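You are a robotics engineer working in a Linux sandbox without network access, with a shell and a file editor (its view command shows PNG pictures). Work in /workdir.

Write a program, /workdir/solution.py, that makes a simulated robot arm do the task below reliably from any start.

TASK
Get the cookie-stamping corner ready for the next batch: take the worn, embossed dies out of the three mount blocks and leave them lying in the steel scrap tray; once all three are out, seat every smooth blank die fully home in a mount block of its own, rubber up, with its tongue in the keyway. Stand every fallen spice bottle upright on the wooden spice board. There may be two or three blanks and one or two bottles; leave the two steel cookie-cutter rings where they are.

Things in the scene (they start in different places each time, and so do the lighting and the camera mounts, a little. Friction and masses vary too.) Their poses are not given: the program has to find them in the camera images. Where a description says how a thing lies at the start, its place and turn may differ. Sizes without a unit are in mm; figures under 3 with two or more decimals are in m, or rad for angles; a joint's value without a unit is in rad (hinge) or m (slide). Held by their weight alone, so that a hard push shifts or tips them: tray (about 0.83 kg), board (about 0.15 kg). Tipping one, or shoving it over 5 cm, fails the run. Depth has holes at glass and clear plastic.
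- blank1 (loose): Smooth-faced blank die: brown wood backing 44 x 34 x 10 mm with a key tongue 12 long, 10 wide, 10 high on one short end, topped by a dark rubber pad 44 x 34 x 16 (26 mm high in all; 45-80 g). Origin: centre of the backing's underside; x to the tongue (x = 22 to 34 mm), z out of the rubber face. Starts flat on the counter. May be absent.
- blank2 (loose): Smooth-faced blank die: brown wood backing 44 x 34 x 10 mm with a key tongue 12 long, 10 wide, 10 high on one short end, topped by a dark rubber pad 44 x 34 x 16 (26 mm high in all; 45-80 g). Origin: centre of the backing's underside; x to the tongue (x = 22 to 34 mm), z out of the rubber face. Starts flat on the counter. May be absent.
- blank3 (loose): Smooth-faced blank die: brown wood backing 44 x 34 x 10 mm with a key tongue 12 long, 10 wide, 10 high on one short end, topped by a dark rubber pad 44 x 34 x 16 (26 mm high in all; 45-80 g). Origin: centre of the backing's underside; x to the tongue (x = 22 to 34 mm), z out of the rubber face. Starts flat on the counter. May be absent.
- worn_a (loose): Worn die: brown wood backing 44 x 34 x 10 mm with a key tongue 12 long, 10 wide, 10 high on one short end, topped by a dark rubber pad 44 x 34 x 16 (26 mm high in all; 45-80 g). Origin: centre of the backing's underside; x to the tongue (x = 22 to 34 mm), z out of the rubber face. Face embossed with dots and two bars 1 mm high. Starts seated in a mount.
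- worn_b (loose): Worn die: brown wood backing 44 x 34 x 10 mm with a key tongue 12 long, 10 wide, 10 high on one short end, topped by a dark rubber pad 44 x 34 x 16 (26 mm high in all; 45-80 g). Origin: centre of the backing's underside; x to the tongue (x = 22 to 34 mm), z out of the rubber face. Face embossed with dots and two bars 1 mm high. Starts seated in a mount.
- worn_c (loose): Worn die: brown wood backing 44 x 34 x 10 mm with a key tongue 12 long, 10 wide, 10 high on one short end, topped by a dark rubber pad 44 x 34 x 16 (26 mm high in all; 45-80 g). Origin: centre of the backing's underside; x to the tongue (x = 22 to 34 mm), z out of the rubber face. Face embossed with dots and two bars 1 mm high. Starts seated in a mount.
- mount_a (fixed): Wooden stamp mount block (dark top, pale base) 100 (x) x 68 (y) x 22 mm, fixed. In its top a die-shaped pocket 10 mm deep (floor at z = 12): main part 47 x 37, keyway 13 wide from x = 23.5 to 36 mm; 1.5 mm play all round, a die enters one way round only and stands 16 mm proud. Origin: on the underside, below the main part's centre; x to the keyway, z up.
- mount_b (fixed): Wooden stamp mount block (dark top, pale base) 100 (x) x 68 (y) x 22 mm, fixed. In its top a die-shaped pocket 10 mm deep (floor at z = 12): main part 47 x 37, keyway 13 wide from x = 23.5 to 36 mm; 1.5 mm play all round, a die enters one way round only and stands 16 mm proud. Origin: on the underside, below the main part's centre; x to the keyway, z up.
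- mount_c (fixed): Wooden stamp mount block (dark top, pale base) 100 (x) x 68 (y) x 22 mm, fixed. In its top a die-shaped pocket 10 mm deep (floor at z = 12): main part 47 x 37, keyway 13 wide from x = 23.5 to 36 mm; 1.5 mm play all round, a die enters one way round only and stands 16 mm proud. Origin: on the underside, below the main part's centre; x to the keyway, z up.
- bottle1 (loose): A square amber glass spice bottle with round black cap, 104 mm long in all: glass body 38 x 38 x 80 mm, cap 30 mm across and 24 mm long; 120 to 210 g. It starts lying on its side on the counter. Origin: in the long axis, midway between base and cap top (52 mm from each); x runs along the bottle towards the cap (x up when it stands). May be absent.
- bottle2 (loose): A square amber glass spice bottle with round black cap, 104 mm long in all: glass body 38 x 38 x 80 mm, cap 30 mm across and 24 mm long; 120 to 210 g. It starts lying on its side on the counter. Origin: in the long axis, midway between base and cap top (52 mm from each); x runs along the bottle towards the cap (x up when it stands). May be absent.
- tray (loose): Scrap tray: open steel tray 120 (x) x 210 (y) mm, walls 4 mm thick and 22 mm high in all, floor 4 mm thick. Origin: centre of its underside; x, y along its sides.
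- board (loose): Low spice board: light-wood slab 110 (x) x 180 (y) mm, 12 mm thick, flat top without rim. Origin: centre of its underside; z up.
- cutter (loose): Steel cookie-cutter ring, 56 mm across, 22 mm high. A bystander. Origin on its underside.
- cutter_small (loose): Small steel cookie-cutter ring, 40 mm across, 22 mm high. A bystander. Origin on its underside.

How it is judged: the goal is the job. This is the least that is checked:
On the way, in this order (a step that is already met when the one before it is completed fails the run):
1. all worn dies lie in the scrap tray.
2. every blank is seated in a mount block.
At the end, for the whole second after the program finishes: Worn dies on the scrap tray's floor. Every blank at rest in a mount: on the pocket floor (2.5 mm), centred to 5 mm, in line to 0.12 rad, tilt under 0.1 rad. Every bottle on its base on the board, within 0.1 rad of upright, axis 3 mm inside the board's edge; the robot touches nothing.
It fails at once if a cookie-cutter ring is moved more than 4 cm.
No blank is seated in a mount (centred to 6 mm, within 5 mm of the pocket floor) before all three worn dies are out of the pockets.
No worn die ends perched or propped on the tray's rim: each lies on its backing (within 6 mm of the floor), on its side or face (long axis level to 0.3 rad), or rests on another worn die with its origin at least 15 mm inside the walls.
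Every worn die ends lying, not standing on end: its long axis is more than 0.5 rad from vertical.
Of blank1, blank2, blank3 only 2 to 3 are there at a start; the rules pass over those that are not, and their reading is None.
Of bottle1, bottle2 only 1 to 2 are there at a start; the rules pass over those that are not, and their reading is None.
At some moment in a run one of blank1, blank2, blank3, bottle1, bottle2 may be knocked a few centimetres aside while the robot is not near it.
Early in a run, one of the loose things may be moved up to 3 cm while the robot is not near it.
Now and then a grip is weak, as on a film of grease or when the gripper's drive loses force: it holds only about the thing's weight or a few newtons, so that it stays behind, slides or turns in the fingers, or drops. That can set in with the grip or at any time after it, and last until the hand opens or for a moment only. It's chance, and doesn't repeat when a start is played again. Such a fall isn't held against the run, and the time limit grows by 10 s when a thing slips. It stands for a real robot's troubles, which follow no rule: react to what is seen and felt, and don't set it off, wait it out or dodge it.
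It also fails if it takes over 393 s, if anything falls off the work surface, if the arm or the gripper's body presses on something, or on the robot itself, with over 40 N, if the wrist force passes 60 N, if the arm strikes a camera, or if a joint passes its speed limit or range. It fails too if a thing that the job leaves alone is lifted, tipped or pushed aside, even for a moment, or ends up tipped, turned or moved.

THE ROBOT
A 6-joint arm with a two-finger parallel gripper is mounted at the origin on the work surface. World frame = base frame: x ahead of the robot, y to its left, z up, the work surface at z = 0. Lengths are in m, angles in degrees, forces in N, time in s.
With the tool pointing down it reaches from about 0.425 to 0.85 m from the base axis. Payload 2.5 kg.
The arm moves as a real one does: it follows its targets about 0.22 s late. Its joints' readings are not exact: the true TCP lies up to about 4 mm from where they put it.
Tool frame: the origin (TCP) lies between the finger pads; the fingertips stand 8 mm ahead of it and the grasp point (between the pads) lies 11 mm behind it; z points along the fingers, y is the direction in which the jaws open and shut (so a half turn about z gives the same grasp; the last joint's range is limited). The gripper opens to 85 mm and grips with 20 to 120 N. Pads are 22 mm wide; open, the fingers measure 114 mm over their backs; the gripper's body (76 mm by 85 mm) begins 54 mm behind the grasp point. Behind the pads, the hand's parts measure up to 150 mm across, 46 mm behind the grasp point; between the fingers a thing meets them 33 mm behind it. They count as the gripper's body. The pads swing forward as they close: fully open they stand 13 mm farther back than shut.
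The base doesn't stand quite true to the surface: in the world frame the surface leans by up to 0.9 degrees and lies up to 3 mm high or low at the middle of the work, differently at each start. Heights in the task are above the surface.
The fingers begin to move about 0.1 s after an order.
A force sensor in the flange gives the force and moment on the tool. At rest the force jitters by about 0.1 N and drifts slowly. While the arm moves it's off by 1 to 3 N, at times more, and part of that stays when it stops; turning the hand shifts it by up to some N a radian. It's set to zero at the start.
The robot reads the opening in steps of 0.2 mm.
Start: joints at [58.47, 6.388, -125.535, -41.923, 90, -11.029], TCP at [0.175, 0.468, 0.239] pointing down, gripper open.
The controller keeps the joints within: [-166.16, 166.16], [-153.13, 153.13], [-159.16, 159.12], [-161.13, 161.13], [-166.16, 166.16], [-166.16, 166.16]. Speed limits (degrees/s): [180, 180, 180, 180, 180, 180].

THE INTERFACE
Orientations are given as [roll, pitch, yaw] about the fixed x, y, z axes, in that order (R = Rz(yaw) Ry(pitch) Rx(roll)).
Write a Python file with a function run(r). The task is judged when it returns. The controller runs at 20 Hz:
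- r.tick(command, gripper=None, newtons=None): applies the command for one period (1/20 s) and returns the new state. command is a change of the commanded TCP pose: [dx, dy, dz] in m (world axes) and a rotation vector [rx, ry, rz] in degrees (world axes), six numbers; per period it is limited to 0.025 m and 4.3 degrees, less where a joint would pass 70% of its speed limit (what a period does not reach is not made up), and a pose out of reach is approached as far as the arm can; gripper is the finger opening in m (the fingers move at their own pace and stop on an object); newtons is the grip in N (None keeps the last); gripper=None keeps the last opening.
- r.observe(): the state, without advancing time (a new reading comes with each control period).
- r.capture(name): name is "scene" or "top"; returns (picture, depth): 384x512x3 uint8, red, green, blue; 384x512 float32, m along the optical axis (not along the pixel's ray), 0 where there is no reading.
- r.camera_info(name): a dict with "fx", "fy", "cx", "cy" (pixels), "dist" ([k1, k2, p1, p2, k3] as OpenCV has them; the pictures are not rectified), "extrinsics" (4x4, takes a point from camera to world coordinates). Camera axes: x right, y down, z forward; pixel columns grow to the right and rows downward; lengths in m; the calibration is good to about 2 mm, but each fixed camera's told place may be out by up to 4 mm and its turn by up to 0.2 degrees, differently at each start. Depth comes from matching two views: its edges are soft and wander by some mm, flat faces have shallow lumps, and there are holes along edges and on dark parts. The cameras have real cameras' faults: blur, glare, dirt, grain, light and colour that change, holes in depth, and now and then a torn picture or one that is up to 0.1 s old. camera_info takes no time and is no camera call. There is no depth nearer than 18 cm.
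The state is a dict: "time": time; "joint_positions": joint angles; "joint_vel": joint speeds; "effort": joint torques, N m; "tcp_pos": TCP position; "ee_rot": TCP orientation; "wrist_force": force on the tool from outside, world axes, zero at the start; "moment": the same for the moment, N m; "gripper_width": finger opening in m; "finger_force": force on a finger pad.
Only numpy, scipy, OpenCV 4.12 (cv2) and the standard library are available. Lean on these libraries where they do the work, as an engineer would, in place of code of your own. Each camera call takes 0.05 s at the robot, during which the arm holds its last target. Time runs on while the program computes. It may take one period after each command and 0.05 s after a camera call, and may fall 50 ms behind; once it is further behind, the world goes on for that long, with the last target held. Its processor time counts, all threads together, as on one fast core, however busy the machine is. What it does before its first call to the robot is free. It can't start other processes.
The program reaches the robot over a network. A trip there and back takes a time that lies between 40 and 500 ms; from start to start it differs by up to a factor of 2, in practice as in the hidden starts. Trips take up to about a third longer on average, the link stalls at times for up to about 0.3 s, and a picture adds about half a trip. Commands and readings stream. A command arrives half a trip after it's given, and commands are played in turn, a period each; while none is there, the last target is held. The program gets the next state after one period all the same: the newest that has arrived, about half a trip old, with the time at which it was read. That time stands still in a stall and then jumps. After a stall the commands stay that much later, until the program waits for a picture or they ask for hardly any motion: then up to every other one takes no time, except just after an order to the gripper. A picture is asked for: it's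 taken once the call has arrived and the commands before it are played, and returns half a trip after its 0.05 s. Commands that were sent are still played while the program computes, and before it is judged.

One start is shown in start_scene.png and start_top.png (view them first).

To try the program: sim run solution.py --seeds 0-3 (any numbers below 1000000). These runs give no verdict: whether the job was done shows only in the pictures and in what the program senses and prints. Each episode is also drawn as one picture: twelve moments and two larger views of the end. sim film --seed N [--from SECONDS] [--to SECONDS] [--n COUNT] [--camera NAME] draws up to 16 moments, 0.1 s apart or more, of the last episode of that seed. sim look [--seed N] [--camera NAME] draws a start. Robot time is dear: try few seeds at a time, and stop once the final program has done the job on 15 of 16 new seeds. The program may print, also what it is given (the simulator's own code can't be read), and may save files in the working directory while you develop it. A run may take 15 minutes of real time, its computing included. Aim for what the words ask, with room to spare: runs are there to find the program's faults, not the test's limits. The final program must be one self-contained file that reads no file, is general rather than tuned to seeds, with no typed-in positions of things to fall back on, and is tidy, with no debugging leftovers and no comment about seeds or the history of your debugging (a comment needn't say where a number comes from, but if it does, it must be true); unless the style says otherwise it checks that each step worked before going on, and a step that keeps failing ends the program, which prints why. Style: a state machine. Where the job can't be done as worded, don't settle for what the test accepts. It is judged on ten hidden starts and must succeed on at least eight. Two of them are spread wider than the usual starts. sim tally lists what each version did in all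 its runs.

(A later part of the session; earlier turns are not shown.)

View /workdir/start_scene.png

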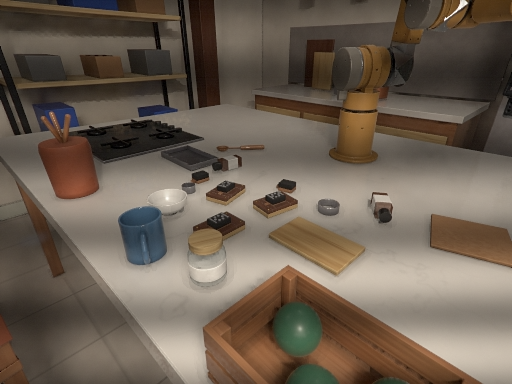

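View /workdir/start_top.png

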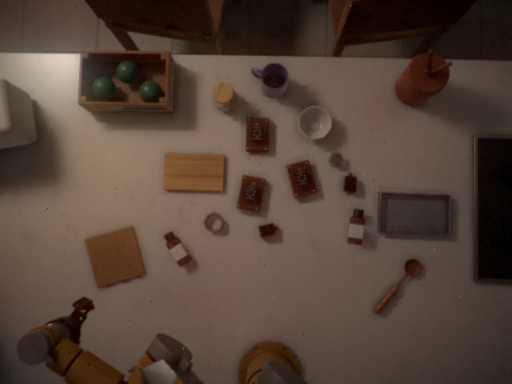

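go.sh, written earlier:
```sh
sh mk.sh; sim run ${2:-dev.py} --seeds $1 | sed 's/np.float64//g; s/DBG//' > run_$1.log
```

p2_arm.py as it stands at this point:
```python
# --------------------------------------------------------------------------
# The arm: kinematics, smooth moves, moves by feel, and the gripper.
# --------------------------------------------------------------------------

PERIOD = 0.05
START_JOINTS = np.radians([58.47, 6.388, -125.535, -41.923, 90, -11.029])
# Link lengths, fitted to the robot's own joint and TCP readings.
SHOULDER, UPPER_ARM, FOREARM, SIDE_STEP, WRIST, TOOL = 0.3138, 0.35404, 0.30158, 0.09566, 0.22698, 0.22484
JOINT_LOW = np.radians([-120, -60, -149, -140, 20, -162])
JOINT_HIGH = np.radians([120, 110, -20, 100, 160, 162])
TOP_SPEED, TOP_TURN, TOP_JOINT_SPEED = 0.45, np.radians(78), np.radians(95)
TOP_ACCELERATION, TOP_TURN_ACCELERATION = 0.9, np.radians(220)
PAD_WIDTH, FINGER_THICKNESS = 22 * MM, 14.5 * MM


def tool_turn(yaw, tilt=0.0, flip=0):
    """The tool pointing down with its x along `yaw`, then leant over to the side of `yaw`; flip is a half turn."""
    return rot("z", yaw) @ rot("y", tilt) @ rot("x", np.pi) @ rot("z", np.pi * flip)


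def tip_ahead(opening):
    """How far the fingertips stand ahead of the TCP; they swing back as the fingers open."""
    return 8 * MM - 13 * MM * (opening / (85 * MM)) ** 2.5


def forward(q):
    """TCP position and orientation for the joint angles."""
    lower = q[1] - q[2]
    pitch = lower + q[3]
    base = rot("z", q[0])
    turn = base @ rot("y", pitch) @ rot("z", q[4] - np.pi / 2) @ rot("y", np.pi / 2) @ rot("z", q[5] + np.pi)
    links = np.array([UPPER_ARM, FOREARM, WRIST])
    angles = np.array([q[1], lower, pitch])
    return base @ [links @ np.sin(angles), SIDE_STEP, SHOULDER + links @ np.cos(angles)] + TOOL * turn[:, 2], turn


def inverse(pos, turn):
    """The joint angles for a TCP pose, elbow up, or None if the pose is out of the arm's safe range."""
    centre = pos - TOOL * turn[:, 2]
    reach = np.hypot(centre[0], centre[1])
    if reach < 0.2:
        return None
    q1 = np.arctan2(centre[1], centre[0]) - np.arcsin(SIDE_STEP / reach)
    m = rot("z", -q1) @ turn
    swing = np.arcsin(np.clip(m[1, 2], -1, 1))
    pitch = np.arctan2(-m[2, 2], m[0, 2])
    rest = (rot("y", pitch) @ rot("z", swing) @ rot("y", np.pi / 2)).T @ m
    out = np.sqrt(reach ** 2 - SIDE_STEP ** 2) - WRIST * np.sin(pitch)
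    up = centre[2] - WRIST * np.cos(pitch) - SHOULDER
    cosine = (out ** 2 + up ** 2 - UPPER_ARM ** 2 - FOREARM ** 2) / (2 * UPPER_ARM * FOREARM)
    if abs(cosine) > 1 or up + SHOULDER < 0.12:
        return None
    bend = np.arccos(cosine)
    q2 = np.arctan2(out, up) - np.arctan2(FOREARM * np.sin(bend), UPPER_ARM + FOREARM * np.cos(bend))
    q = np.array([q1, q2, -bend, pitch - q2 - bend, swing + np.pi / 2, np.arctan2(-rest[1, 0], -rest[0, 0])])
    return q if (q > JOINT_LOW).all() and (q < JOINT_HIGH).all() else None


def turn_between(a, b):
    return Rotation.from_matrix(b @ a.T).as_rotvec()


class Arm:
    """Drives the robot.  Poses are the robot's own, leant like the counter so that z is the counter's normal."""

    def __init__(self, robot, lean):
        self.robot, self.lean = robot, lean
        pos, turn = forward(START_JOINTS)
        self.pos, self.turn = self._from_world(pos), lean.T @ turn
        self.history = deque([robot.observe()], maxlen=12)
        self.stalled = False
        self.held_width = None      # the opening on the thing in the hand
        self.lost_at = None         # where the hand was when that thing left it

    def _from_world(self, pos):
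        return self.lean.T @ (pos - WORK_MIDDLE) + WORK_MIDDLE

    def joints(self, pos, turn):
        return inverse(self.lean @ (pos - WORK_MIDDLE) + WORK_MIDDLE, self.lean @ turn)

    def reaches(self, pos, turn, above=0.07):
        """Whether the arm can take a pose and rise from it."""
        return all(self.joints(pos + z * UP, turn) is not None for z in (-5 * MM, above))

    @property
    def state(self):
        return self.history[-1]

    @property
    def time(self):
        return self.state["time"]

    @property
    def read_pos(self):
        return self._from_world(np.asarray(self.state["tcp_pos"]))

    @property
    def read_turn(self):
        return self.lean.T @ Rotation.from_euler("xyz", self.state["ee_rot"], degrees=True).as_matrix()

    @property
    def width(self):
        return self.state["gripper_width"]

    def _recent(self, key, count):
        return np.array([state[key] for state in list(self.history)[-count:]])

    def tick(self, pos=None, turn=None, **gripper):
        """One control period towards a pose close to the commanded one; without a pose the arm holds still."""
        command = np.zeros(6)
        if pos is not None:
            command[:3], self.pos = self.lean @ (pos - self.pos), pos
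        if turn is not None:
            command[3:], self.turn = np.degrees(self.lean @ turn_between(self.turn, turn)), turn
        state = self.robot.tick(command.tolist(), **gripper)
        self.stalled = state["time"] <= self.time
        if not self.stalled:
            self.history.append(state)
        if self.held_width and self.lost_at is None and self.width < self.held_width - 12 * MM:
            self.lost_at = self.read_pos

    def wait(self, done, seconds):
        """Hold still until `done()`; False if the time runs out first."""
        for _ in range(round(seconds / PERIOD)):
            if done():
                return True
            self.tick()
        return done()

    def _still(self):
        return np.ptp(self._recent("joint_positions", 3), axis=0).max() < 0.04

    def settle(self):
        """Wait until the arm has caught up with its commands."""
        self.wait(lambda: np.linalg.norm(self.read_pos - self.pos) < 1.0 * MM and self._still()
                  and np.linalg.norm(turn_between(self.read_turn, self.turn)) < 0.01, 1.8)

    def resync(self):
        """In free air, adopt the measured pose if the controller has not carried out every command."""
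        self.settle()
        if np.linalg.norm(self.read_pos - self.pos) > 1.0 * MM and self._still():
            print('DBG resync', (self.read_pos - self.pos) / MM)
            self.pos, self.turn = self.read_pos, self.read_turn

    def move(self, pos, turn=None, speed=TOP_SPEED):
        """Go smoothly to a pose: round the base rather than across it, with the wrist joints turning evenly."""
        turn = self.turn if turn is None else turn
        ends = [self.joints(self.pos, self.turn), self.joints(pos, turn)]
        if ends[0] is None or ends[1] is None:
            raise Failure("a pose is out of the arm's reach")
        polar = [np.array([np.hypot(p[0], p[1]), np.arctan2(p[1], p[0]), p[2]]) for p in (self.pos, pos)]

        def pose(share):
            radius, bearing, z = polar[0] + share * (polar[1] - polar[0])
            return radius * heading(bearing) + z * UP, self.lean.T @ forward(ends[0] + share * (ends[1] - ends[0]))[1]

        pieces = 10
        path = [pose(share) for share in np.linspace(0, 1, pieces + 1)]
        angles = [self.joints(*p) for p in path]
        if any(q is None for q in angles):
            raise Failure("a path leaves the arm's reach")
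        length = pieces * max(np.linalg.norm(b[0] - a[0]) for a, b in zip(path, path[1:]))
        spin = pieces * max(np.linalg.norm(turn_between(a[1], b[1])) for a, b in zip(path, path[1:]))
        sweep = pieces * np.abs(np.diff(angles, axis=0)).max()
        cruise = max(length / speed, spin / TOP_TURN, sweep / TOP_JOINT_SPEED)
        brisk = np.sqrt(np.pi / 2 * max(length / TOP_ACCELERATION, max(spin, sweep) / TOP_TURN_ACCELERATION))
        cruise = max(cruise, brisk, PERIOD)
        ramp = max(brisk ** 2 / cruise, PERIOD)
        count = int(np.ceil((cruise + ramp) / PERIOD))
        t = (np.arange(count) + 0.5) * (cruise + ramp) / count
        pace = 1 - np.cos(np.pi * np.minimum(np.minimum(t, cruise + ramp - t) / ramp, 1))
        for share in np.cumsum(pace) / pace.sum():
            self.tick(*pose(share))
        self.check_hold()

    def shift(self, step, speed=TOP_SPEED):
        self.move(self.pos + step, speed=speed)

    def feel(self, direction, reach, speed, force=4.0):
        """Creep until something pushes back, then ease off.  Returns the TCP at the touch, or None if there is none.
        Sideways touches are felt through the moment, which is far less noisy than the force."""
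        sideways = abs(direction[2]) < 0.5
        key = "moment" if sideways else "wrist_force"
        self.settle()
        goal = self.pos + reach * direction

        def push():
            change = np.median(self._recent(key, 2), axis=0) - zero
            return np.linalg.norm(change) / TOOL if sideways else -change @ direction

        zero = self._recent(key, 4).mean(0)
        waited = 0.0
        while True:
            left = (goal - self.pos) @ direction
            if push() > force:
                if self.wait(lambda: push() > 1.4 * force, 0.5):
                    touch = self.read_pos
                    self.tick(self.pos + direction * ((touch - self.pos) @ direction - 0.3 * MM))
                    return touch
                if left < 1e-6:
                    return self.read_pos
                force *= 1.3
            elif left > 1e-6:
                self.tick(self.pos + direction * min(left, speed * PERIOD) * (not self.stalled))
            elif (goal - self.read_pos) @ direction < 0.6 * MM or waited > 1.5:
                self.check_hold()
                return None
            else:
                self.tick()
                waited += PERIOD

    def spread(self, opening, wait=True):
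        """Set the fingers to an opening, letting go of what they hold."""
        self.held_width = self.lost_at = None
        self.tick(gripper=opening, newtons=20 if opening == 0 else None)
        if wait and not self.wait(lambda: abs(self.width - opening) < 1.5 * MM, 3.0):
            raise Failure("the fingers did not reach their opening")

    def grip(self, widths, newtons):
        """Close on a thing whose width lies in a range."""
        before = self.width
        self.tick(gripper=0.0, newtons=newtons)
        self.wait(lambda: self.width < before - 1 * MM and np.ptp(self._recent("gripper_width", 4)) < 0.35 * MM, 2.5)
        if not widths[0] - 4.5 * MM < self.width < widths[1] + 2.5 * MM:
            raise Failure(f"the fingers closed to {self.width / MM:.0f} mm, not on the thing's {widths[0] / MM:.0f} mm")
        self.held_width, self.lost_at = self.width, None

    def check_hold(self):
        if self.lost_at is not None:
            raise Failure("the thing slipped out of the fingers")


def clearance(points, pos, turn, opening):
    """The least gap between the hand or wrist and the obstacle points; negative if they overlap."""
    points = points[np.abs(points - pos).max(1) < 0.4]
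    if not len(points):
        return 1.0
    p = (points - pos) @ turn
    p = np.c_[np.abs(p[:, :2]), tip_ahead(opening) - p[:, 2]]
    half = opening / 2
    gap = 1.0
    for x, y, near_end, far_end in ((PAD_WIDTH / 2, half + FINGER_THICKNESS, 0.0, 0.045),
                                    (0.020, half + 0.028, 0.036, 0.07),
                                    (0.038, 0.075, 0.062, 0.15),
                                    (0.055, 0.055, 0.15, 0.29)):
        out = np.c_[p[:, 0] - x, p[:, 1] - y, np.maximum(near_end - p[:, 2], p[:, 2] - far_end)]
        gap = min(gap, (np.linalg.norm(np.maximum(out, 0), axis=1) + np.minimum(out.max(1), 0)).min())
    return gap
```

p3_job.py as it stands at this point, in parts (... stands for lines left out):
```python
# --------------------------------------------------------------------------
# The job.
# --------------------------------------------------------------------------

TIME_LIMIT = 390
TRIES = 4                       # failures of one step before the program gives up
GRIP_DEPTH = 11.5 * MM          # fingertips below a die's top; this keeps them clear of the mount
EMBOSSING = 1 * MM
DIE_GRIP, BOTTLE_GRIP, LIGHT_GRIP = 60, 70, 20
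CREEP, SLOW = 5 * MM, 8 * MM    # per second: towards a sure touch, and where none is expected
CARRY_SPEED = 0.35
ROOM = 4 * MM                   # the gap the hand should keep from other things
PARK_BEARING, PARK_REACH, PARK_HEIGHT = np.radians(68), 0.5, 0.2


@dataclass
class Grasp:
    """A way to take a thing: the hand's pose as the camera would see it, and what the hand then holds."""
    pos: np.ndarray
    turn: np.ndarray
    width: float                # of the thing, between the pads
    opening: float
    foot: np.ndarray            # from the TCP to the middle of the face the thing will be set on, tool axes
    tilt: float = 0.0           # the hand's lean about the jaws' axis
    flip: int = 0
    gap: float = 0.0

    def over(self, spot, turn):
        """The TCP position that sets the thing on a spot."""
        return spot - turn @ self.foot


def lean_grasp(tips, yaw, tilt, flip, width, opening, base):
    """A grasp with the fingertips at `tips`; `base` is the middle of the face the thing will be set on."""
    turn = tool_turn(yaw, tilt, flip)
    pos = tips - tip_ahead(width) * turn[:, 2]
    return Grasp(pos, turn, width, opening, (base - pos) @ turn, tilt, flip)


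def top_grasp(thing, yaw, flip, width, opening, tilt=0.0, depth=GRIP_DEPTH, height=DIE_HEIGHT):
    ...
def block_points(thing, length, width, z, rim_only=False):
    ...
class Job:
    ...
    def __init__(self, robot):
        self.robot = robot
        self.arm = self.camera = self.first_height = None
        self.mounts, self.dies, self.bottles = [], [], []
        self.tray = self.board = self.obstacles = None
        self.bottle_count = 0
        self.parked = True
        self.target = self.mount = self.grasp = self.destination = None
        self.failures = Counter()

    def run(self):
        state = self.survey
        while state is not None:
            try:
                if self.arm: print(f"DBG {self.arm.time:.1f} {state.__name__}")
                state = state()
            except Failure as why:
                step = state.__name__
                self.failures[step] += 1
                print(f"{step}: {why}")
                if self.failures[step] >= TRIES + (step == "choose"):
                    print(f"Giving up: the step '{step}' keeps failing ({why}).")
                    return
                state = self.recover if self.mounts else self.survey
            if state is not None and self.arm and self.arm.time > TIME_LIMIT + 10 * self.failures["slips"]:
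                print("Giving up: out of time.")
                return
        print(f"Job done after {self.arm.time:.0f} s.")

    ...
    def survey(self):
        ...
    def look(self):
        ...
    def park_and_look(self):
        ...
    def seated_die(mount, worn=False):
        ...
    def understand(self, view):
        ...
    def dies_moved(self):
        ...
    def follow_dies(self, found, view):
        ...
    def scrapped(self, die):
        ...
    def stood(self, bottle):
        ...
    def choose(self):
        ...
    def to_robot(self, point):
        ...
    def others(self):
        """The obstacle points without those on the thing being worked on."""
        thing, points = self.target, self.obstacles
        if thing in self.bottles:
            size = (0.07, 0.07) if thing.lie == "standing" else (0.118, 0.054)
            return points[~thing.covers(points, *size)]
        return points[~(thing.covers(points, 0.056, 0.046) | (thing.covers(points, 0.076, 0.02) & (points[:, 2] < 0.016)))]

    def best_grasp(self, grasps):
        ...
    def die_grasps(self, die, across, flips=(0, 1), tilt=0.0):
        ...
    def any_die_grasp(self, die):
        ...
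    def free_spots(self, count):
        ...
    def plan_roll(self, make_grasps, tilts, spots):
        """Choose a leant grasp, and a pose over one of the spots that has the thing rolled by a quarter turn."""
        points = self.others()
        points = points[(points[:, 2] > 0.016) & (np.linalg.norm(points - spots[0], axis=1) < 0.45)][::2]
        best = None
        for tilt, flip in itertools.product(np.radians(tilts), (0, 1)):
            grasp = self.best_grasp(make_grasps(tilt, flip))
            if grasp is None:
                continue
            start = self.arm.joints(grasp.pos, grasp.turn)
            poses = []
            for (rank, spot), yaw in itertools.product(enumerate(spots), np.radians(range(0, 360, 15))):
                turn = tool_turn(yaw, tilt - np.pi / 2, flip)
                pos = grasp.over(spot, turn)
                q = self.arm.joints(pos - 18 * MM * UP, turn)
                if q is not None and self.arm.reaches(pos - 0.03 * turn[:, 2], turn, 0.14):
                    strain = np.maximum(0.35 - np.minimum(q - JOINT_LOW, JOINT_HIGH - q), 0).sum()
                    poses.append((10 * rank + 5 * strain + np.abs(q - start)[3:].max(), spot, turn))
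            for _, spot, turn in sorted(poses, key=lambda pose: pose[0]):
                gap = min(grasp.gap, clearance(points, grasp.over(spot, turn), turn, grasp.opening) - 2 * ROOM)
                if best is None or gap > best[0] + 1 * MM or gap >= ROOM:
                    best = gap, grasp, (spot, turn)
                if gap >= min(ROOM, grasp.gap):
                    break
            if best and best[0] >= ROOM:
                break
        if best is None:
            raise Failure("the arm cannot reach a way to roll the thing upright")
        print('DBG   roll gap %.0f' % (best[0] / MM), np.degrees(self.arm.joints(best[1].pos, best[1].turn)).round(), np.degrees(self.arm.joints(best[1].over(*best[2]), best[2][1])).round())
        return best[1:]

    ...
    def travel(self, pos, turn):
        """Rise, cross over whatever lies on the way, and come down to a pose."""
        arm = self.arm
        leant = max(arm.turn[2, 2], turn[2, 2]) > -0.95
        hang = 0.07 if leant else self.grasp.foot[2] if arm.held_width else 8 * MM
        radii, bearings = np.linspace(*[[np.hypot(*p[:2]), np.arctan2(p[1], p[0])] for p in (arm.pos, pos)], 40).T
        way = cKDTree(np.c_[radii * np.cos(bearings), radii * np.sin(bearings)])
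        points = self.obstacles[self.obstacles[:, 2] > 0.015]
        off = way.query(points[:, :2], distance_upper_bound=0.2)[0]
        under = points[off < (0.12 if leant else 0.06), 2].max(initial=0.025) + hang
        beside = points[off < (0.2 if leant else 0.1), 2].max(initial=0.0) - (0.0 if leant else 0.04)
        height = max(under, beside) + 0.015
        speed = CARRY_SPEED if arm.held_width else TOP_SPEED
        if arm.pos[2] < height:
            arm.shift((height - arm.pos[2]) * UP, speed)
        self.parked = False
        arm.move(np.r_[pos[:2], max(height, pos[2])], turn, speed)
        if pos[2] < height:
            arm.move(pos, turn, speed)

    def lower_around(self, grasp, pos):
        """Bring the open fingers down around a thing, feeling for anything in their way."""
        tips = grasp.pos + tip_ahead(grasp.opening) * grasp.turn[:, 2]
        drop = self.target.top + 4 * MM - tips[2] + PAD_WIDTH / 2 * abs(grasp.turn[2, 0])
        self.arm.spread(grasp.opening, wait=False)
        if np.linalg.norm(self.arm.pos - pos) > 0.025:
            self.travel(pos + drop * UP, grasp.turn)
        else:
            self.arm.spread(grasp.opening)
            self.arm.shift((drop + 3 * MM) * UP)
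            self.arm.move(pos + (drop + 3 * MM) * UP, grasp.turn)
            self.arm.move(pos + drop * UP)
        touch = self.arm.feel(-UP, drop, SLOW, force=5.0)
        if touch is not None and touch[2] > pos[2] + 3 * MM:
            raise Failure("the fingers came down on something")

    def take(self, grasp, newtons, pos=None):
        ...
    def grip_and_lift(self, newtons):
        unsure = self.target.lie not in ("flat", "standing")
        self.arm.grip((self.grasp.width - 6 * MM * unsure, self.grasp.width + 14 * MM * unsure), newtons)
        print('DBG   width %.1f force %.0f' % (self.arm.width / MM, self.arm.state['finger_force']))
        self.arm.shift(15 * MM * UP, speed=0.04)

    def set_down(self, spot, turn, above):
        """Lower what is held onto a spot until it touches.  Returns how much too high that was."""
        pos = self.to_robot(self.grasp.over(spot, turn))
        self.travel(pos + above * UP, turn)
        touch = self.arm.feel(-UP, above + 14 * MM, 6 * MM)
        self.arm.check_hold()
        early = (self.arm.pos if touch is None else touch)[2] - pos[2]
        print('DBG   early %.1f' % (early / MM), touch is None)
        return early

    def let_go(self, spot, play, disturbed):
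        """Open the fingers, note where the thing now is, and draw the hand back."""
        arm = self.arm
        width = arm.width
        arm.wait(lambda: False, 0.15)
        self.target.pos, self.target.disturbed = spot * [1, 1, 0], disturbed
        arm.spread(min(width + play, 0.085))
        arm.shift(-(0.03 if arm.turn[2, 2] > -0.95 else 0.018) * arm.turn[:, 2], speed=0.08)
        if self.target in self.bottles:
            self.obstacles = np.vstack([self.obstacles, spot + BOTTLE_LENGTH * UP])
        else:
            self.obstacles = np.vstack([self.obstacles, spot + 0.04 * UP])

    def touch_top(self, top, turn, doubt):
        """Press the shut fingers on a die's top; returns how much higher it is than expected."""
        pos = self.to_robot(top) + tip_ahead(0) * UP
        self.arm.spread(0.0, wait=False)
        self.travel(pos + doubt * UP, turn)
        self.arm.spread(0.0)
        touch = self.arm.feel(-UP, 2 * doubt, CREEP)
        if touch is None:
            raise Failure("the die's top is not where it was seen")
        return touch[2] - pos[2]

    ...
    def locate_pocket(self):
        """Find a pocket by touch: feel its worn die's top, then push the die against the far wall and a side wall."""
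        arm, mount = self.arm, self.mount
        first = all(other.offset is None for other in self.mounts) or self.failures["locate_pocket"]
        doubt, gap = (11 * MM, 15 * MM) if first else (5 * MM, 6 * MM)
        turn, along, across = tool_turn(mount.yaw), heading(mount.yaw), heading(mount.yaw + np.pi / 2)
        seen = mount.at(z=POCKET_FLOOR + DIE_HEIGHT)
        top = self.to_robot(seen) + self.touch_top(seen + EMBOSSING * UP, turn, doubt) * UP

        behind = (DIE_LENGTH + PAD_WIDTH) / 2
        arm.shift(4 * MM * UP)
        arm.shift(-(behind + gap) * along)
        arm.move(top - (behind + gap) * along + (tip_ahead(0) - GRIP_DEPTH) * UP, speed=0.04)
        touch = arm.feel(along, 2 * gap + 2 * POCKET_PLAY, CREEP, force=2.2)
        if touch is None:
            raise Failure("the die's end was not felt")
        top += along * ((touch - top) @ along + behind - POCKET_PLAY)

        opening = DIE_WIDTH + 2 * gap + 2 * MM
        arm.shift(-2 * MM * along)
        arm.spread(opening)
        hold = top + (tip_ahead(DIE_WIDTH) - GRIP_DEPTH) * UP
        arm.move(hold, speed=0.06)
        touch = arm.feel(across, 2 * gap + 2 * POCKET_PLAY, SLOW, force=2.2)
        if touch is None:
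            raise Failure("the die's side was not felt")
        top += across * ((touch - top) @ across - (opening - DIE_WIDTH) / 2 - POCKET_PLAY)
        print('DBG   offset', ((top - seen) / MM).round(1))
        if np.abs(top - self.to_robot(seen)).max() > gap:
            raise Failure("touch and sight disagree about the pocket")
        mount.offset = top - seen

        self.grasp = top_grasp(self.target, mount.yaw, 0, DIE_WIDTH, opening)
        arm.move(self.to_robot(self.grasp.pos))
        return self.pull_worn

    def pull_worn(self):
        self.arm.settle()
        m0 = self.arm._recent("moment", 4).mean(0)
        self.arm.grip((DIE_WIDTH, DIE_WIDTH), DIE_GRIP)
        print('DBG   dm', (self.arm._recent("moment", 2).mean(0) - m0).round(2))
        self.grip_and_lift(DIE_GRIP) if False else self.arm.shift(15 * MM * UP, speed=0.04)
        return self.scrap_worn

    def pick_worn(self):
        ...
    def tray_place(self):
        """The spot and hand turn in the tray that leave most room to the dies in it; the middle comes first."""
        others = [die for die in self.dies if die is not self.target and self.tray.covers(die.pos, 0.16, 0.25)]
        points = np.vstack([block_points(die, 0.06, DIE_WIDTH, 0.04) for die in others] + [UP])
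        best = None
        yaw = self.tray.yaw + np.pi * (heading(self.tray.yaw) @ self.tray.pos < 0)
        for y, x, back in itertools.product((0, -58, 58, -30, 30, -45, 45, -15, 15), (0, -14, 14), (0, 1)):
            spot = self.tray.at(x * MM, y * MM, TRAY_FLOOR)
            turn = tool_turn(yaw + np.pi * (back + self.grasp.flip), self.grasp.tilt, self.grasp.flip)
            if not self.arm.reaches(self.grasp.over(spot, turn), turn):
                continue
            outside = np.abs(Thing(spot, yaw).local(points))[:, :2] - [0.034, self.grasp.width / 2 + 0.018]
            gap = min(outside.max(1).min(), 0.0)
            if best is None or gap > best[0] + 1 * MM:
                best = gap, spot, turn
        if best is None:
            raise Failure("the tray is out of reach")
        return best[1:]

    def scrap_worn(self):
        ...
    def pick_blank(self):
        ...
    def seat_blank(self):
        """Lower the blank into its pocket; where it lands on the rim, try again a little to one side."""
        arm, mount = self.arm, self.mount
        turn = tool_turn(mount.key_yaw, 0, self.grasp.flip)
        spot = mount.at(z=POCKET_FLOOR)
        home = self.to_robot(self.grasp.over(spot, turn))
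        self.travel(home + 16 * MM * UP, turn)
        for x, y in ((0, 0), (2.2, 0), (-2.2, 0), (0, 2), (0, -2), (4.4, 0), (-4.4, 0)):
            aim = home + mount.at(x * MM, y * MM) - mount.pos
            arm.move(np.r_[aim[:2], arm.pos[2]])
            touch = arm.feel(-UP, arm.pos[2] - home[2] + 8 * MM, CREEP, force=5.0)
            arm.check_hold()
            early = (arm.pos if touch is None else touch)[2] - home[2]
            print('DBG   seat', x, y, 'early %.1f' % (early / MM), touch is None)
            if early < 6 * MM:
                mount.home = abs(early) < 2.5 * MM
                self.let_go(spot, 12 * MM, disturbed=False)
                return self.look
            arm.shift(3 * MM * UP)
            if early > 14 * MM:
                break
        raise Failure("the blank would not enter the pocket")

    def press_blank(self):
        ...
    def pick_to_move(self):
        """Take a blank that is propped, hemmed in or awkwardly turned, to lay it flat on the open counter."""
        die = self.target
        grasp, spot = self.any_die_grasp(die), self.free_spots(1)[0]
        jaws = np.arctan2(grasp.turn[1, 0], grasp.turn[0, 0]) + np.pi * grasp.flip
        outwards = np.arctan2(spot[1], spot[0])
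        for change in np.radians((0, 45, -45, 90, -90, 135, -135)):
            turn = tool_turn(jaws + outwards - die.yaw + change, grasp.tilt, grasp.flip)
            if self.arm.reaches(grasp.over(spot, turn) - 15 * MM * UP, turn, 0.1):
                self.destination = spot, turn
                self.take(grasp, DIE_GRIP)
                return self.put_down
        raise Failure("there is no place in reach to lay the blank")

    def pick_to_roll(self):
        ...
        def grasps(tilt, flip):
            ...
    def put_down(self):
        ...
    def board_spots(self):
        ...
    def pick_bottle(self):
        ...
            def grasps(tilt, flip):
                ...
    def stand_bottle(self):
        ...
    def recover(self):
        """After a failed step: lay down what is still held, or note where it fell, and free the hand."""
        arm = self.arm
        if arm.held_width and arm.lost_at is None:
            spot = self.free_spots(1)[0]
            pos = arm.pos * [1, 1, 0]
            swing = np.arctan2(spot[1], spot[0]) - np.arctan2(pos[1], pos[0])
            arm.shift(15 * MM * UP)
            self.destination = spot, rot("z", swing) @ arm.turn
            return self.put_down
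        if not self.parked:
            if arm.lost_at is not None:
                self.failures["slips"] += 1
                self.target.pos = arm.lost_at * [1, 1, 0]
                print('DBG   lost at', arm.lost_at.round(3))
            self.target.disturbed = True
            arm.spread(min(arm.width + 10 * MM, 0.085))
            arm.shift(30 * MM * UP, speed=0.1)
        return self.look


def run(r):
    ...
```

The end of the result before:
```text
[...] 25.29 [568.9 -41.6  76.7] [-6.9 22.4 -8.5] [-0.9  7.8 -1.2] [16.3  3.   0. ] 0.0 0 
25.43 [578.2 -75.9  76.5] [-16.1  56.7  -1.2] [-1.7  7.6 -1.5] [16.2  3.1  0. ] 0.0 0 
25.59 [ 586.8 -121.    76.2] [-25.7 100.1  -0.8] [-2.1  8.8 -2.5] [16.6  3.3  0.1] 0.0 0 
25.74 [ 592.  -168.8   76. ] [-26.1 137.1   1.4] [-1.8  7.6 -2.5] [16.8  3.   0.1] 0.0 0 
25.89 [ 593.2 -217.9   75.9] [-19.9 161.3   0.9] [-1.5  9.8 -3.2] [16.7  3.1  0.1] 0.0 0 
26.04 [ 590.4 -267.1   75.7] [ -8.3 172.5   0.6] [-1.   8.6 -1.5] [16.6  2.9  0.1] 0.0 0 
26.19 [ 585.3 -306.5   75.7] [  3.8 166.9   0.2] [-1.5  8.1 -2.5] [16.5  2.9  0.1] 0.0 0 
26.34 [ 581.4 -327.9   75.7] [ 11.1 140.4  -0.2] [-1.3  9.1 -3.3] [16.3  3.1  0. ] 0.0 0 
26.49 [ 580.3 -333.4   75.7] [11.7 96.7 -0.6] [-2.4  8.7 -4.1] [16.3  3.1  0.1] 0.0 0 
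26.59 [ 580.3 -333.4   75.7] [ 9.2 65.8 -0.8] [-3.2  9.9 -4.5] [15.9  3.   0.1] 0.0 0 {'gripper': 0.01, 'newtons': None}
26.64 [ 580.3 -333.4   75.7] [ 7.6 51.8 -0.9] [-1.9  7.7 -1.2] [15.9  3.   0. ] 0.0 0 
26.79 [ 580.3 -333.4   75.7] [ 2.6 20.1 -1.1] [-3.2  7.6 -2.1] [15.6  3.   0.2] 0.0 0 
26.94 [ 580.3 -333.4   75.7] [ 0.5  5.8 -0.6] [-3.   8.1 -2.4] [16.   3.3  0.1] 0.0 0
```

```bash
cd /workdir; python3 - <<'E'
s=open('p2_arm.py').read()
s=s.replace('''JOINT_LOW = np.radians([-120, -60, -149, -140, 20, -162])
JOINT_HIGH = np.radians([120, 110, -20, 100, 160, 162])
''','''JOINT_LOW = np.radians([-120, -60, -150, -143, 17, -164.5])
JOINT_HIGH = np.radians([120, 110, -15, 100, 163, 164.5])
JOINT_MARGIN = np.radians(3)    # planned poses keep this far inside the limits
LOWEST_WRIST = 0.11
''')
s=s.replace("def inverse(pos, turn):","def inverse(pos, turn, margin=0.0):").replace("up + SHOULDER < 0.12:","up + SHOULDER < LOWEST_WRIST + 0.2 * margin:").replace("(q > JOINT_LOW).all() and (q < JOINT_HIGH).all()","(q > JOINT_LOW + margin).all() and (q < JOINT_HIGH - margin).all()")
a=s.index('    def joints(self');b=s.index('    @property\n    def state')
s=s[:a]+'''    def joints(self, pos, turn, margin=0.0):
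        return inverse(self.lean @ (pos - WORK_MIDDLE) + WORK_MIDDLE, self.lean @ turn, margin)

    def reaches(self, pos, turn):
        """Whether the arm can take a pose with room to spare, and rise from it to travelling height."""
        heights = np.linspace(pos[2] - 10 * MM, 0.21 if is_leant(turn) else 0.12, 4)
        return all(self.joints(np.r_[pos[:2], z], turn, JOINT_MARGIN) is not None for z in heights)

'''+s[b:]
s=s.replace('''def tip_ahead''','''def is_leant(turn):
    return turn[2, 2] > -0.98


def tip_ahead''')
a=s.index('    def feel(');b=s.index('    def spread')
s=s[:a]+'''    def feel(self, direction, reach, expected=np.inf, force=4.0):
        """Creep until something pushes back, then ease off.  Returns the TCP at the touch, or None if there is none.

        The command never leads the last reading by more than a few mm, and by less from the `expected` distance on,
        which bounds the force whatever the network's delay.  Sideways touches are felt through the moment, which is
        far less noisy than the force."""
        sideways = abs(direction[2]) < 0.5
        key = "moment" if sideways else "wrist_force"
        self.settle()
        start, zero = self.pos, self._recent(key, 4).mean(0)

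        def push():
            change = self._recent(key, 2).mean(0) - zero
            return np.linalg.norm(change) / TOOL if sideways else -change @ direction

        idle = 0.0
        while idle < 1.8:
            self.check_hold()
            sent, done = (self.pos - start) @ direction, (self.read_pos - start) @ direction
            lead = LEAD if sent < expected else TOUCH_LEAD
            step = min(reach - sent, done + lead - sent, 1.8 * lead * PERIOD)
            if push() > force:
                if self.wait(lambda: push() > 1.3 * force, 0.4):
                    break
                force *= 1.3
            elif done > reach - 0.6 * MM:
                return None
            elif step > 0.02 * MM:
                self.tick(self.pos + step * direction)
                idle = 0.0
            else:
                self.tick()
                idle += PERIOD * (not self.stalled)
        touch = self.read_pos
        self.tick(self.pos + direction * ((touch - self.pos) @ direction - 0.3 * MM))
        return touch

'''+s[b:]
s=s.replace('''        before = self.width
        self.tick(gripper=0.0, newtons=newtons)
        self.wait(lambda: self.width < before - 1 * MM and np.ptp(self._recent("gripper_width", 4)) < 0.35 * MM, 2.5)
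''','''        before = self.width
        for opening in np.arange(before, widths[0] - 6 * MM, -2.5 * MM):
            self.tick(gripper=opening, newtons=LIGHT_GRIP)
        self.tick(gripper=0.0, newtons=newtons)
        self.wait(lambda: self.width < before - 1 * MM and np.ptp(self._recent("gripper_width", 5)) < 0.25 * MM, 2.5)
''').replace("newtons=20 if","newtons=LIGHT_GRIP if").replace('"""Close on a thing whose width lies in a range."""','"""Close, gently at first, on a thing whose width lies in a range."""')
s=s.replace("PAD_WIDTH, FINGER","LEAD, TOUCH_LEAD = 4.0 * MM, 2.4 * MM\nLIGHT_GRIP = 20\nPAD_WIDTH, FINGER")
open('p2_arm.py','w').write(s)

s=open('p3_job.py').read()
s=s.replace('''DIE_GRIP, BOTTLE_GRIP, LIGHT_GRIP = 60, 70, 20
CREEP, SLOW = 5 * MM, 8 * MM    # per second: towards a sure touch, and where none is expected
''','''DIE_GRIP, BOTTLE_GRIP = 60, 70
''')
s=s.replace("feel(-UP, drop, SLOW, force=5.0)","feel(-UP, drop, force=5.0)")
s=s.replace("feel(-UP, above + 14 * MM, 6 * MM)","feel(-UP, above + 14 * MM, above - 2 * MM)")
s=s.replace("feel(-UP, 2 * doubt, CREEP)","feel(-UP, 2 * doubt, doubt / 2)")
s=s.replace("2 * gap + 2 * POCKET_PLAY, CREEP, force=2.2","2 * gap + 2 * POCKET_PLAY, gap / 2, force=2.2").replace("2 * gap + 2 * POCKET_PLAY, SLOW, force=2.2","2 * gap + 2 * POCKET_PLAY, force=2.2")
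s=s.replace("feel(-UP, arm.pos[2] - home[2] + 8 * MM, CREEP, force=5.0)","feel(-UP, arm.pos[2] - home[2] + 8 * MM, 0.0, force=5.0)")
s=s.replace("leant = max(arm.turn[2, 2], turn[2, 2]) > -0.95","leant = is_leant(arm.turn) or is_leant(turn)").replace("0.03 if arm.turn[2, 2] > -0.95 else","0.03 if is_leant(arm.turn) else")
s=s.replace('''                q = self.arm.joints(pos - 18 * MM * UP, turn)
                if q is not None and self.arm.reaches(pos - 0.03 * turn[:, 2], turn, 0.14):''','''                q = self.arm.joints(pos - 15 * MM * UP, turn, JOINT_MARGIN)
                if q is not None and all(self.arm.reaches(pos - back * turn[:, 2], turn) for back in (0, 0.03)):''')
s=s.replace("self.arm.reaches(grasp.over(spot, turn) - 15 * MM * UP, turn, 0.1)","self.arm.reaches(grasp.over(spot, turn), turn)")
s=s.replace('''        return points[~(thing.covers(points, 0.056, 0.046) | (thing.covers(points, 0.076, 0.02) & (points[:, 2] < 0.016)))]
''','''        fringe = thing.covers(points, 0.076, 0.056) & (points[:, 2] < thing.floor + 14 * MM)
        under = thing.mount.covers(points, 0.11, 0.078) if thing.mount else False
        return points[~(thing.covers(points, 0.056, 0.046) | fringe | under)]
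''')
s=s.replace('''    tilt: float = 0.0           # the hand's lean about the jaws' axis
    flip: int = 0
    gap: float = 0.0
''','''    yaw: float                  # with tilt and flip: the arguments of `tool_turn`
    tilt: float
    flip: int
    gap: float = 0.0

    def turned(self, angle):
        """The hand's orientation once the thing is turned about the vertical."""
        return rot("z", angle) @ self.turn
''').replace("@ turn, tilt, flip)\n\n\ndef top","@ turn, flip)\n\n\ndef top").replace('''    yaw: float                  # with tilt and flip: the arguments of `tool_turn`
    tilt: float
    flip: int
''','''    flip: int                   # 1 if the hand is half a turn round
''')
s=s.replace('''        yaw = self.tray.yaw + np.pi * (heading(self.tray.yaw) @ self.tray.pos < 0)
        for y, x, back in itertools.product((0, -58, 58, -30, 30, -45, 45, -15, 15), (0, -14, 14), (0, 1)):
            spot = self.tray.at(x * MM, y * MM, TRAY_FLOOR)
            turn = tool_turn(yaw + np.pi * (back + self.grasp.flip), self.grasp.tilt, self.grasp.flip)
''','''        turns = [self.grasp.turned(self.tray.yaw - self.target.yaw + half) for half in (0, np.pi)]
        turns.sort(key=lambda turn: -turn[:, 0] @ self.tray.pos)
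        for y, x, turn in itertools.product((0, -58, 58, -30, 30, -45, 45, -15, 15), (0, -14, 14), turns):
            spot = self.tray.at(x * MM, y * MM, TRAY_FLOOR)
''').replace("Thing(spot, yaw).local(points))[:, :2] - [0.034, self.grasp.width / 2 + 0.018]","Thing(spot, self.tray.yaw).local(points))[:, :2] - [0.034, 0.035]")
s=s.replace('''        jaws = np.arctan2(grasp.turn[1, 0], grasp.turn[0, 0]) + np.pi * grasp.flip
''','').replace("tool_turn(jaws + outwards - die.yaw + change, grasp.tilt, grasp.flip)","grasp.turned(outwards - die.yaw + change)")
s=s.replace('''rot("z", swing) @ arm.turn''','''rot("z", swing) @ arm.turn''')
s=s.replace('''                state = state()
''','''                step = state.__name__
                state = state()
                self.failures[step] = 0
''').replace('''                step = state.__name__
                self.failures[step] += 1''','''                self.failures[step] += 1''').replace('TRIES + (step == "choose")','TRIES').replace('self.failures["slips"]','self.slips').replace('''        self.failures = Counter()
''','''        self.failures = Counter()
        self.slips = 0
''').replace("# failures of one step before","# failures of one step in a row before")
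s=s.replace('''        self.grip_and_lift(DIE_GRIP) if False else self.arm.shift(15 * MM * UP, speed=0.04)
''','''        self.arm.shift(15 * MM * UP, speed=0.04)
''')
open('p3_job.py','w').write(s)
E
sed -i 's/max()>22/max()>28/' p9_dev.py
cat > show.sh <<'E'
grep -v -e '  mount' -e '  tray' -e choose -e ' look$' -e drawn -e printed $1 | grep -v -E 'die [bW] .*flat.*False 0$' | grep -v -E 'bottle \[.* flat top (3[4-9]|4[0-2]) fit [5-8]' | uniq | awk '/^seed|peaks|:|Job|Giv|die |bottle \[/{printf "\n%s",$0;next} /^ +[0-9.]+ [a-z_]+$/{printf "\n%s",$0;next} {gsub(/^ +/," ");printf " |%s",$0}'; echo
E
(sh go.sh 0 & sh go.sh 2-4 ; wait); sh show.sh run_0.log; sh show.sh run_2-4.log
```

```text

seed 0: ran (219.44 s, 9.03 s of it while the program computed)
  peaks (forces smoothed over 0.04 s; joint_speed as a share of its limit): {'wrist_N': 27.76, 'joint_speed': 0.52}
     2.2 locate_pocket | offset [-7.4  0.5  0.7]
     21.6 pull_worn | dm [ 0.17  0.62 -0.04]
     24.3 scrap_worn | early 0.5 False
     36.3 locate_pocket | offset [-8.  -0.6  0.2]
     54.2 pull_worn | dm [-0.03  0.23  0.02]
     56.6 scrap_worn | early 0.7 False
       die b [0.37  0.109 0.   ] 71 flat top 26 fit 4.6 emb 0.014 True [0.0016 0.0038]
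     68.8 locate_pocket | offset [-6.3  1.1  0.5]
     87.4 pull_worn | dm [0.32 1.16 0.01]
     89.7 scrap_worn | early 0.7 False
       die b [0.37  0.109 0.   ] 71 flat top 26 fit 4.3 emb 0.014 True [0.002  0.0069]
     101.5 pick_blank | gaps [None, None]
     101.5 pick_to_move | width 42.3 force 60
     112.9 put_down | early 0.7 False
       die b [0.461 0.143 0.   ] 21 flat top 26 fit 4.5 emb 0.033 True [0.0021 0.0041]
     125.0 pick_blank | gaps [((54.9), 50), ((27.0), 60)] | squeeze 43.7 | width 32.3 force 59
     143.2 seat_blank | seat 0 0 early 0.1 False
     154.7 pick_blank | gaps [((29.3), 50), ((16.8), 60)] | squeeze 43.4 | width 32.1 force 59
     173.1 seat_blank | seat 0 0 early 0.3 False
     187.2 pick_bottle | roll gap 8 [  26.   39. -111.  -28.  105.   21.] [ 45.  64. -95. -69.  35.  90.] | width 37.1 force 70
     201.2 stand_bottle | early 0.8 False
       bottle [0.524 0.399 0.   ] 0 standing top 114 fit 0.0
    Job done after 215 s.
    peaks [(82, 29)] | id 11811 maxF at 82.7417 |1 run

seed 2: ran (317.13 s, 11.32 s of it while the program computed)
  peaks (forces smoothed over 0.04 s; joint_speed as a share of its limit): {'wrist_N': 29.73, 'joint_speed': 0.45}
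     2.1 locate_pocket | offset [-7.6  2.2 -3.1]
     23.4 pull_worn | dm [ 0.59  1.06 -0.03]
     26.0 scrap_worn | early 0.8 False
     37.0 locate_pocket | offset [-9.   1.2 -3.3]
     54.4 pull_worn | dm [ 0.21  0.77 -0.06]
     56.6 scrap_worn | early 0.8 False
     68.1 locate_pocket | offset [-8.5  0.1 -3.4]
     86.3 pull_worn | dm [ 0.02  0.43 -0.05]
     88.6 scrap_worn | early 3.4 False
     99.7 pick_blank | gaps [((17.1), 50), ((36.2), 60)] | squeeze 43.5 | width 32.3 force 59
     117.3 seat_blank | seat 0 0 early -0.9 False
     129.8 pick_blank | gaps [((6.1), 50), ((34.3), 60)] | squeeze 43.4 | width 33.8 force 3
     148.1 seat_blank
    seat_blank: the thing slipped out of the fingers
     150.7 recover | lost at [0.487 0.085 0.034]
       die b [0.503 0.079 0.   ] -133 flat top 26 fit 3.8 emb 0.019 True [ 0.0021 -0.0043]
     154.1 pick_blank | gaps [((3.2), 43), ((28.2), 60)] | squeeze 43.4
    pick_blank: the fingers closed to 42 mm, not on the thing's 34 mm
     171.3 recover
       die b [0.503 0.081 0.   ] 134 flat top 26 fit 4.0 emb 0.020 True [0.0017 0.0051]
     175.9 pick_blank | gaps [((29.4), 50), ((-0.6), 53)] | width 32.3 force 59
     186.1 seat_blank | seat 0 0 early 9.0 False | seat 2.2 0 early 9.1 False | seat -2.2 0 early 8.8 False | seat 0 2 early 9.1 False | seat 0 -2 early 9.0 False | seat 4.4 0 early 9.1 False | seat -4.4 0 early 8.9 False
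    seat_blank: the blank would not enter the pocket
     210.3 recover
     210.6 put_down | early 0.6 False
       die b [0.485 0.102 0.   ] 168 flat top 26 fit 3.7 emb 0.019 True [0.0025 0.0037]
     220.8 pick_blank | gaps [((42.2), 50), ((27.9), 60)] | squeeze 43.4 | width 32.3 force 59
     238.3 seat_blank | seat 0 0 early 8.6 False | seat 2.2 0 early 8.9 False | seat -2.2 0 early 8.7 False | seat 0 2 early 8.8 False | seat 0 -2 early 8.6 False | seat 4.4 0 early 8.9 False | seat -4.4 0 early 8.7 False
    seat_blank: the blank would not enter the pocket
     262.8 recover
     263.2 put_down | early 0.4 False
       die b [0.484 0.102 0.   ] 166 flat top 26 fit 4.0 emb 0.015 True [0.0022 0.0043]
     273.5 pick_blank | gaps [((43.1), 50), ((28.6), 60)] | squeeze 43.4 | width 32.3 force 59
     291.2 seat_blank | seat 0 0 early 8.6 False | seat 2.2 0 early 8.9 False | seat -2.2 0 early 8.7 False | seat 0 2 early 8.8 False | seat 0 -2 early 8.7 False | seat 4.4 0 early 8.9 False | seat -4.4 0 early 8.7 False
    seat_blank: the blank would not enter the pocket
    Giving up: the step 'seat_blank' keeps failing (the blank would not enter the pocket).
    peaks [(17, 30), (50, 29)] | id 47648 maxF at 17.425
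seed 3: ran (217.61 s, 10.56 s of it while the program computed)
  peaks (forces smoothed over 0.04 s; joint_speed as a share of its limit): {'wrist_N': 26.3, 'joint_speed': 0.53}
     1.4 locate_pocket | offset [-2.8  5.4 -3.8]
     22.5 pull_worn | dm [ 0.39  1.18 -0.03]
     24.9 scrap_worn | early 2.8 False
     35.7 locate_pocket | offset [-3.6  4.4 -3.6]
     50.5 pull_worn | dm [0.04 0.01 0.  ]
     52.7 scrap_worn
    scrap_worn: the thing slipped out of the fingers
     53.2 recover | lost at [0.569 0.172 0.045]
     56.1 pick_worn | width 32.1 force 59
     65.0 scrap_worn | early 0.4 False
     75.7 locate_pocket | offset [-2.6  4.5 -3.9]
     91.8 pull_worn | dm [0.08 0.5  0.03]
     93.9 scrap_worn | early 0.5 False
     104.8 pick_blank | gaps [((15.7), 50), ((41.7), 60)] | squeeze 43.4 | width 32.3 force 59
     121.2 seat_blank | seat 0 0 early -0.3 False
     133.7 pick_blank | gaps [((66.9), 50), ((53.5), 60)] | squeeze 43.4 | width 32.3 force 59
     149.9 seat_blank | seat 0 0 early -0.3 False
     161.2 pick_bottle | roll gap 25 [   9.   40. -128.  -56.  117.   47.] [-18.  67. -65. -27.  37. 110.] | width 37.1 force 71
     173.8 stand_bottle | early 2.3 False
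       bottle [ 0.669 -0.301  0.   ] 0 standing top 112 fit 0.0
     188.7 pick_bottle | roll gap 4 [-33.  53. -95. -43.  59. -61.] [-10.  65. -81. -50.  36.  99.] | width 36.7 force 71
     199.7 stand_bottle | early 2.2 False
       bottle [ 0.671 -0.302  0.   ] 0 standing top 112 fit 0.0
       bottle [ 0.671 -0.206  0.   ] 0 standing top 115 fit 0.0
    Job done after 214 s.
    peaks [] | id 60779 maxF at 87.7417
seed 4: ran (239.27 s, 12.28 s of it while the program computed)
  peaks (forces smoothed over 0.04 s; joint_speed as a share of its limit): {'wrist_N': 25.09, 'joint_speed': 0.44}
     1.3 locate_pocket | offset [-1.   2.1  0.7]
     21.0 pull_worn | dm [ 0.01  0.6  -0.05]
     23.4 scrap_worn | early 5.1 False
       die W [0.576 0.388 0.   ] 9 flat top 30 fit 3.9 emb 0.083 True [0.0019 0.002 ]
     33.0 locate_pocket | offset [-1.   3.   0.7]
     48.4 pull_worn | dm [ 0.22  0.78 -0.05]
     50.4 scrap_worn | early -0.2 False
       die W [0.577 0.388 0.   ] 11 flat top 30 fit 3.7 emb 0.090 True [0.0003 0.0036]
     61.8 locate_pocket | offset [-0.7  2.1  0.3]
     77.6 pull_worn | dm [-0.09  0.69  0.03]
     79.6 scrap_worn | early 6.3 False
       die W [0.579 0.34  0.   ] 12 flat top 30 fit 5.1 emb 0.079 True [0.0008 0.0075]
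       die W [0.578 0.39  0.   ] 8 flat top 30 fit 3.8 emb 0.088 True [0.0008 0.0018]
     88.9 pick_blank | gaps [None, None]
     88.9 pick_to_move | width 32.3 force 59
     99.3 put_down | early 0.1 False
       die b [ 0.412 -0.249  0.   ] -31 flat top 26 fit 4.6 emb 0.011 True [ 0.0034 -0.0035]
       die W [0.579 0.34  0.   ] 11 flat top 30 fit 5.1 emb 0.093 True [0.0019 0.003 ]
       die W [0.578 0.39  0.   ] 8 flat top 30 fit 4.2 emb 0.092 True [0.0029 0.0029]
     109.5 pick_blank | gaps [((14.2), 50), ((19.8), 60)] | squeeze 43.4 | width 32.1 force 59
     125.4 seat_blank | seat 0 0 early -0.2 False
       die W [0.579 0.34  0.   ] 12 flat top 30 fit 4.8 emb 0.092 True [0.0012 0.0002]
       die W [0.578 0.39  0.   ] 8 flat top 30 fit 3.8 emb 0.095 True [ 0.001  -0.0008]
     136.6 pick_blank | gaps [None, ((8.4), 60)]
     136.6 pick_to_move | width 32.1 force 59
     146.2 put_down | early 0.6 False
       die b [0.539 0.207 0.   ] 72 flat top 26 fit 3.6 emb 0.016 True [0.0012 0.004 ]
       die W [0.578 0.346 0.   ] 11 flat top 30 fit 4.6 emb 0.076 True [ 0.0015 -0.    ]
       die W [0.578 0.39  0.   ] 9 flat top 30 fit 3.9 emb 0.082 True [0.0036 0.0007]
     157.4 pick_blank | gaps [((31.9), 50), ((33.2), 60)] | squeeze 43.5 | width 32.1 force 59
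     173.0 seat_blank | seat 0 0 early 0.4 False
       die W [0.578 0.343 0.   ] 3 flat top 30 fit 4.6 emb 0.088 True [0.0009 0.001 ]
       die W [0.578 0.39  0.   ] 8 flat top 30 fit 4.1 emb 0.090 True [0.0007 0.0027]
     183.9 pick_bottle | roll gap 5 [ -40.   50. -118.  -70.   55.  -76.] [ -47.   56.  -73.   -1.  133. -137.] | width 36.7 force 71
     195.9 stand_bottle | early 0.5 False
       die W [0.578 0.39  0.   ] 8 flat top 30 fit 3.8 emb 0.090 True [ 0.0012 -0.    ]
       die W [0.579 0.341 0.   ] 9 flat top 30 fit 4.8 emb 0.086 True [ 0.001  -0.0004]
       bottle [ 0.593 -0.273  0.   ] 0 standing top 113 fit 0.0
     209.3 pick_bottle | roll gap 5 [ 29.  48. -87. -10.  96.   9.] [  -8.   69. -103.  -93.   36.   76.] | width 37.1 force 72
     222.4 stand_bottle | early 4.3 False
       die W [0.578 0.39  0.   ] 10 flat top 30 fit 4.2 emb 0.085 True [0.004  0.0005]
       die W [0.577 0.346 0.   ] 12 flat top 30 fit 4.6 emb 0.082 True [ 0.0019 -0.0005]
       bottle [ 0.593 -0.273  0.   ] 0 standing top 113 fit 0.0
       bottle [ 0.597 -0.173  0.   ] 0 standing top 116 fit 0.0
    Job done after 236 s.
    peaks [] | id 43356 maxF at 133.1667 |3 run
```

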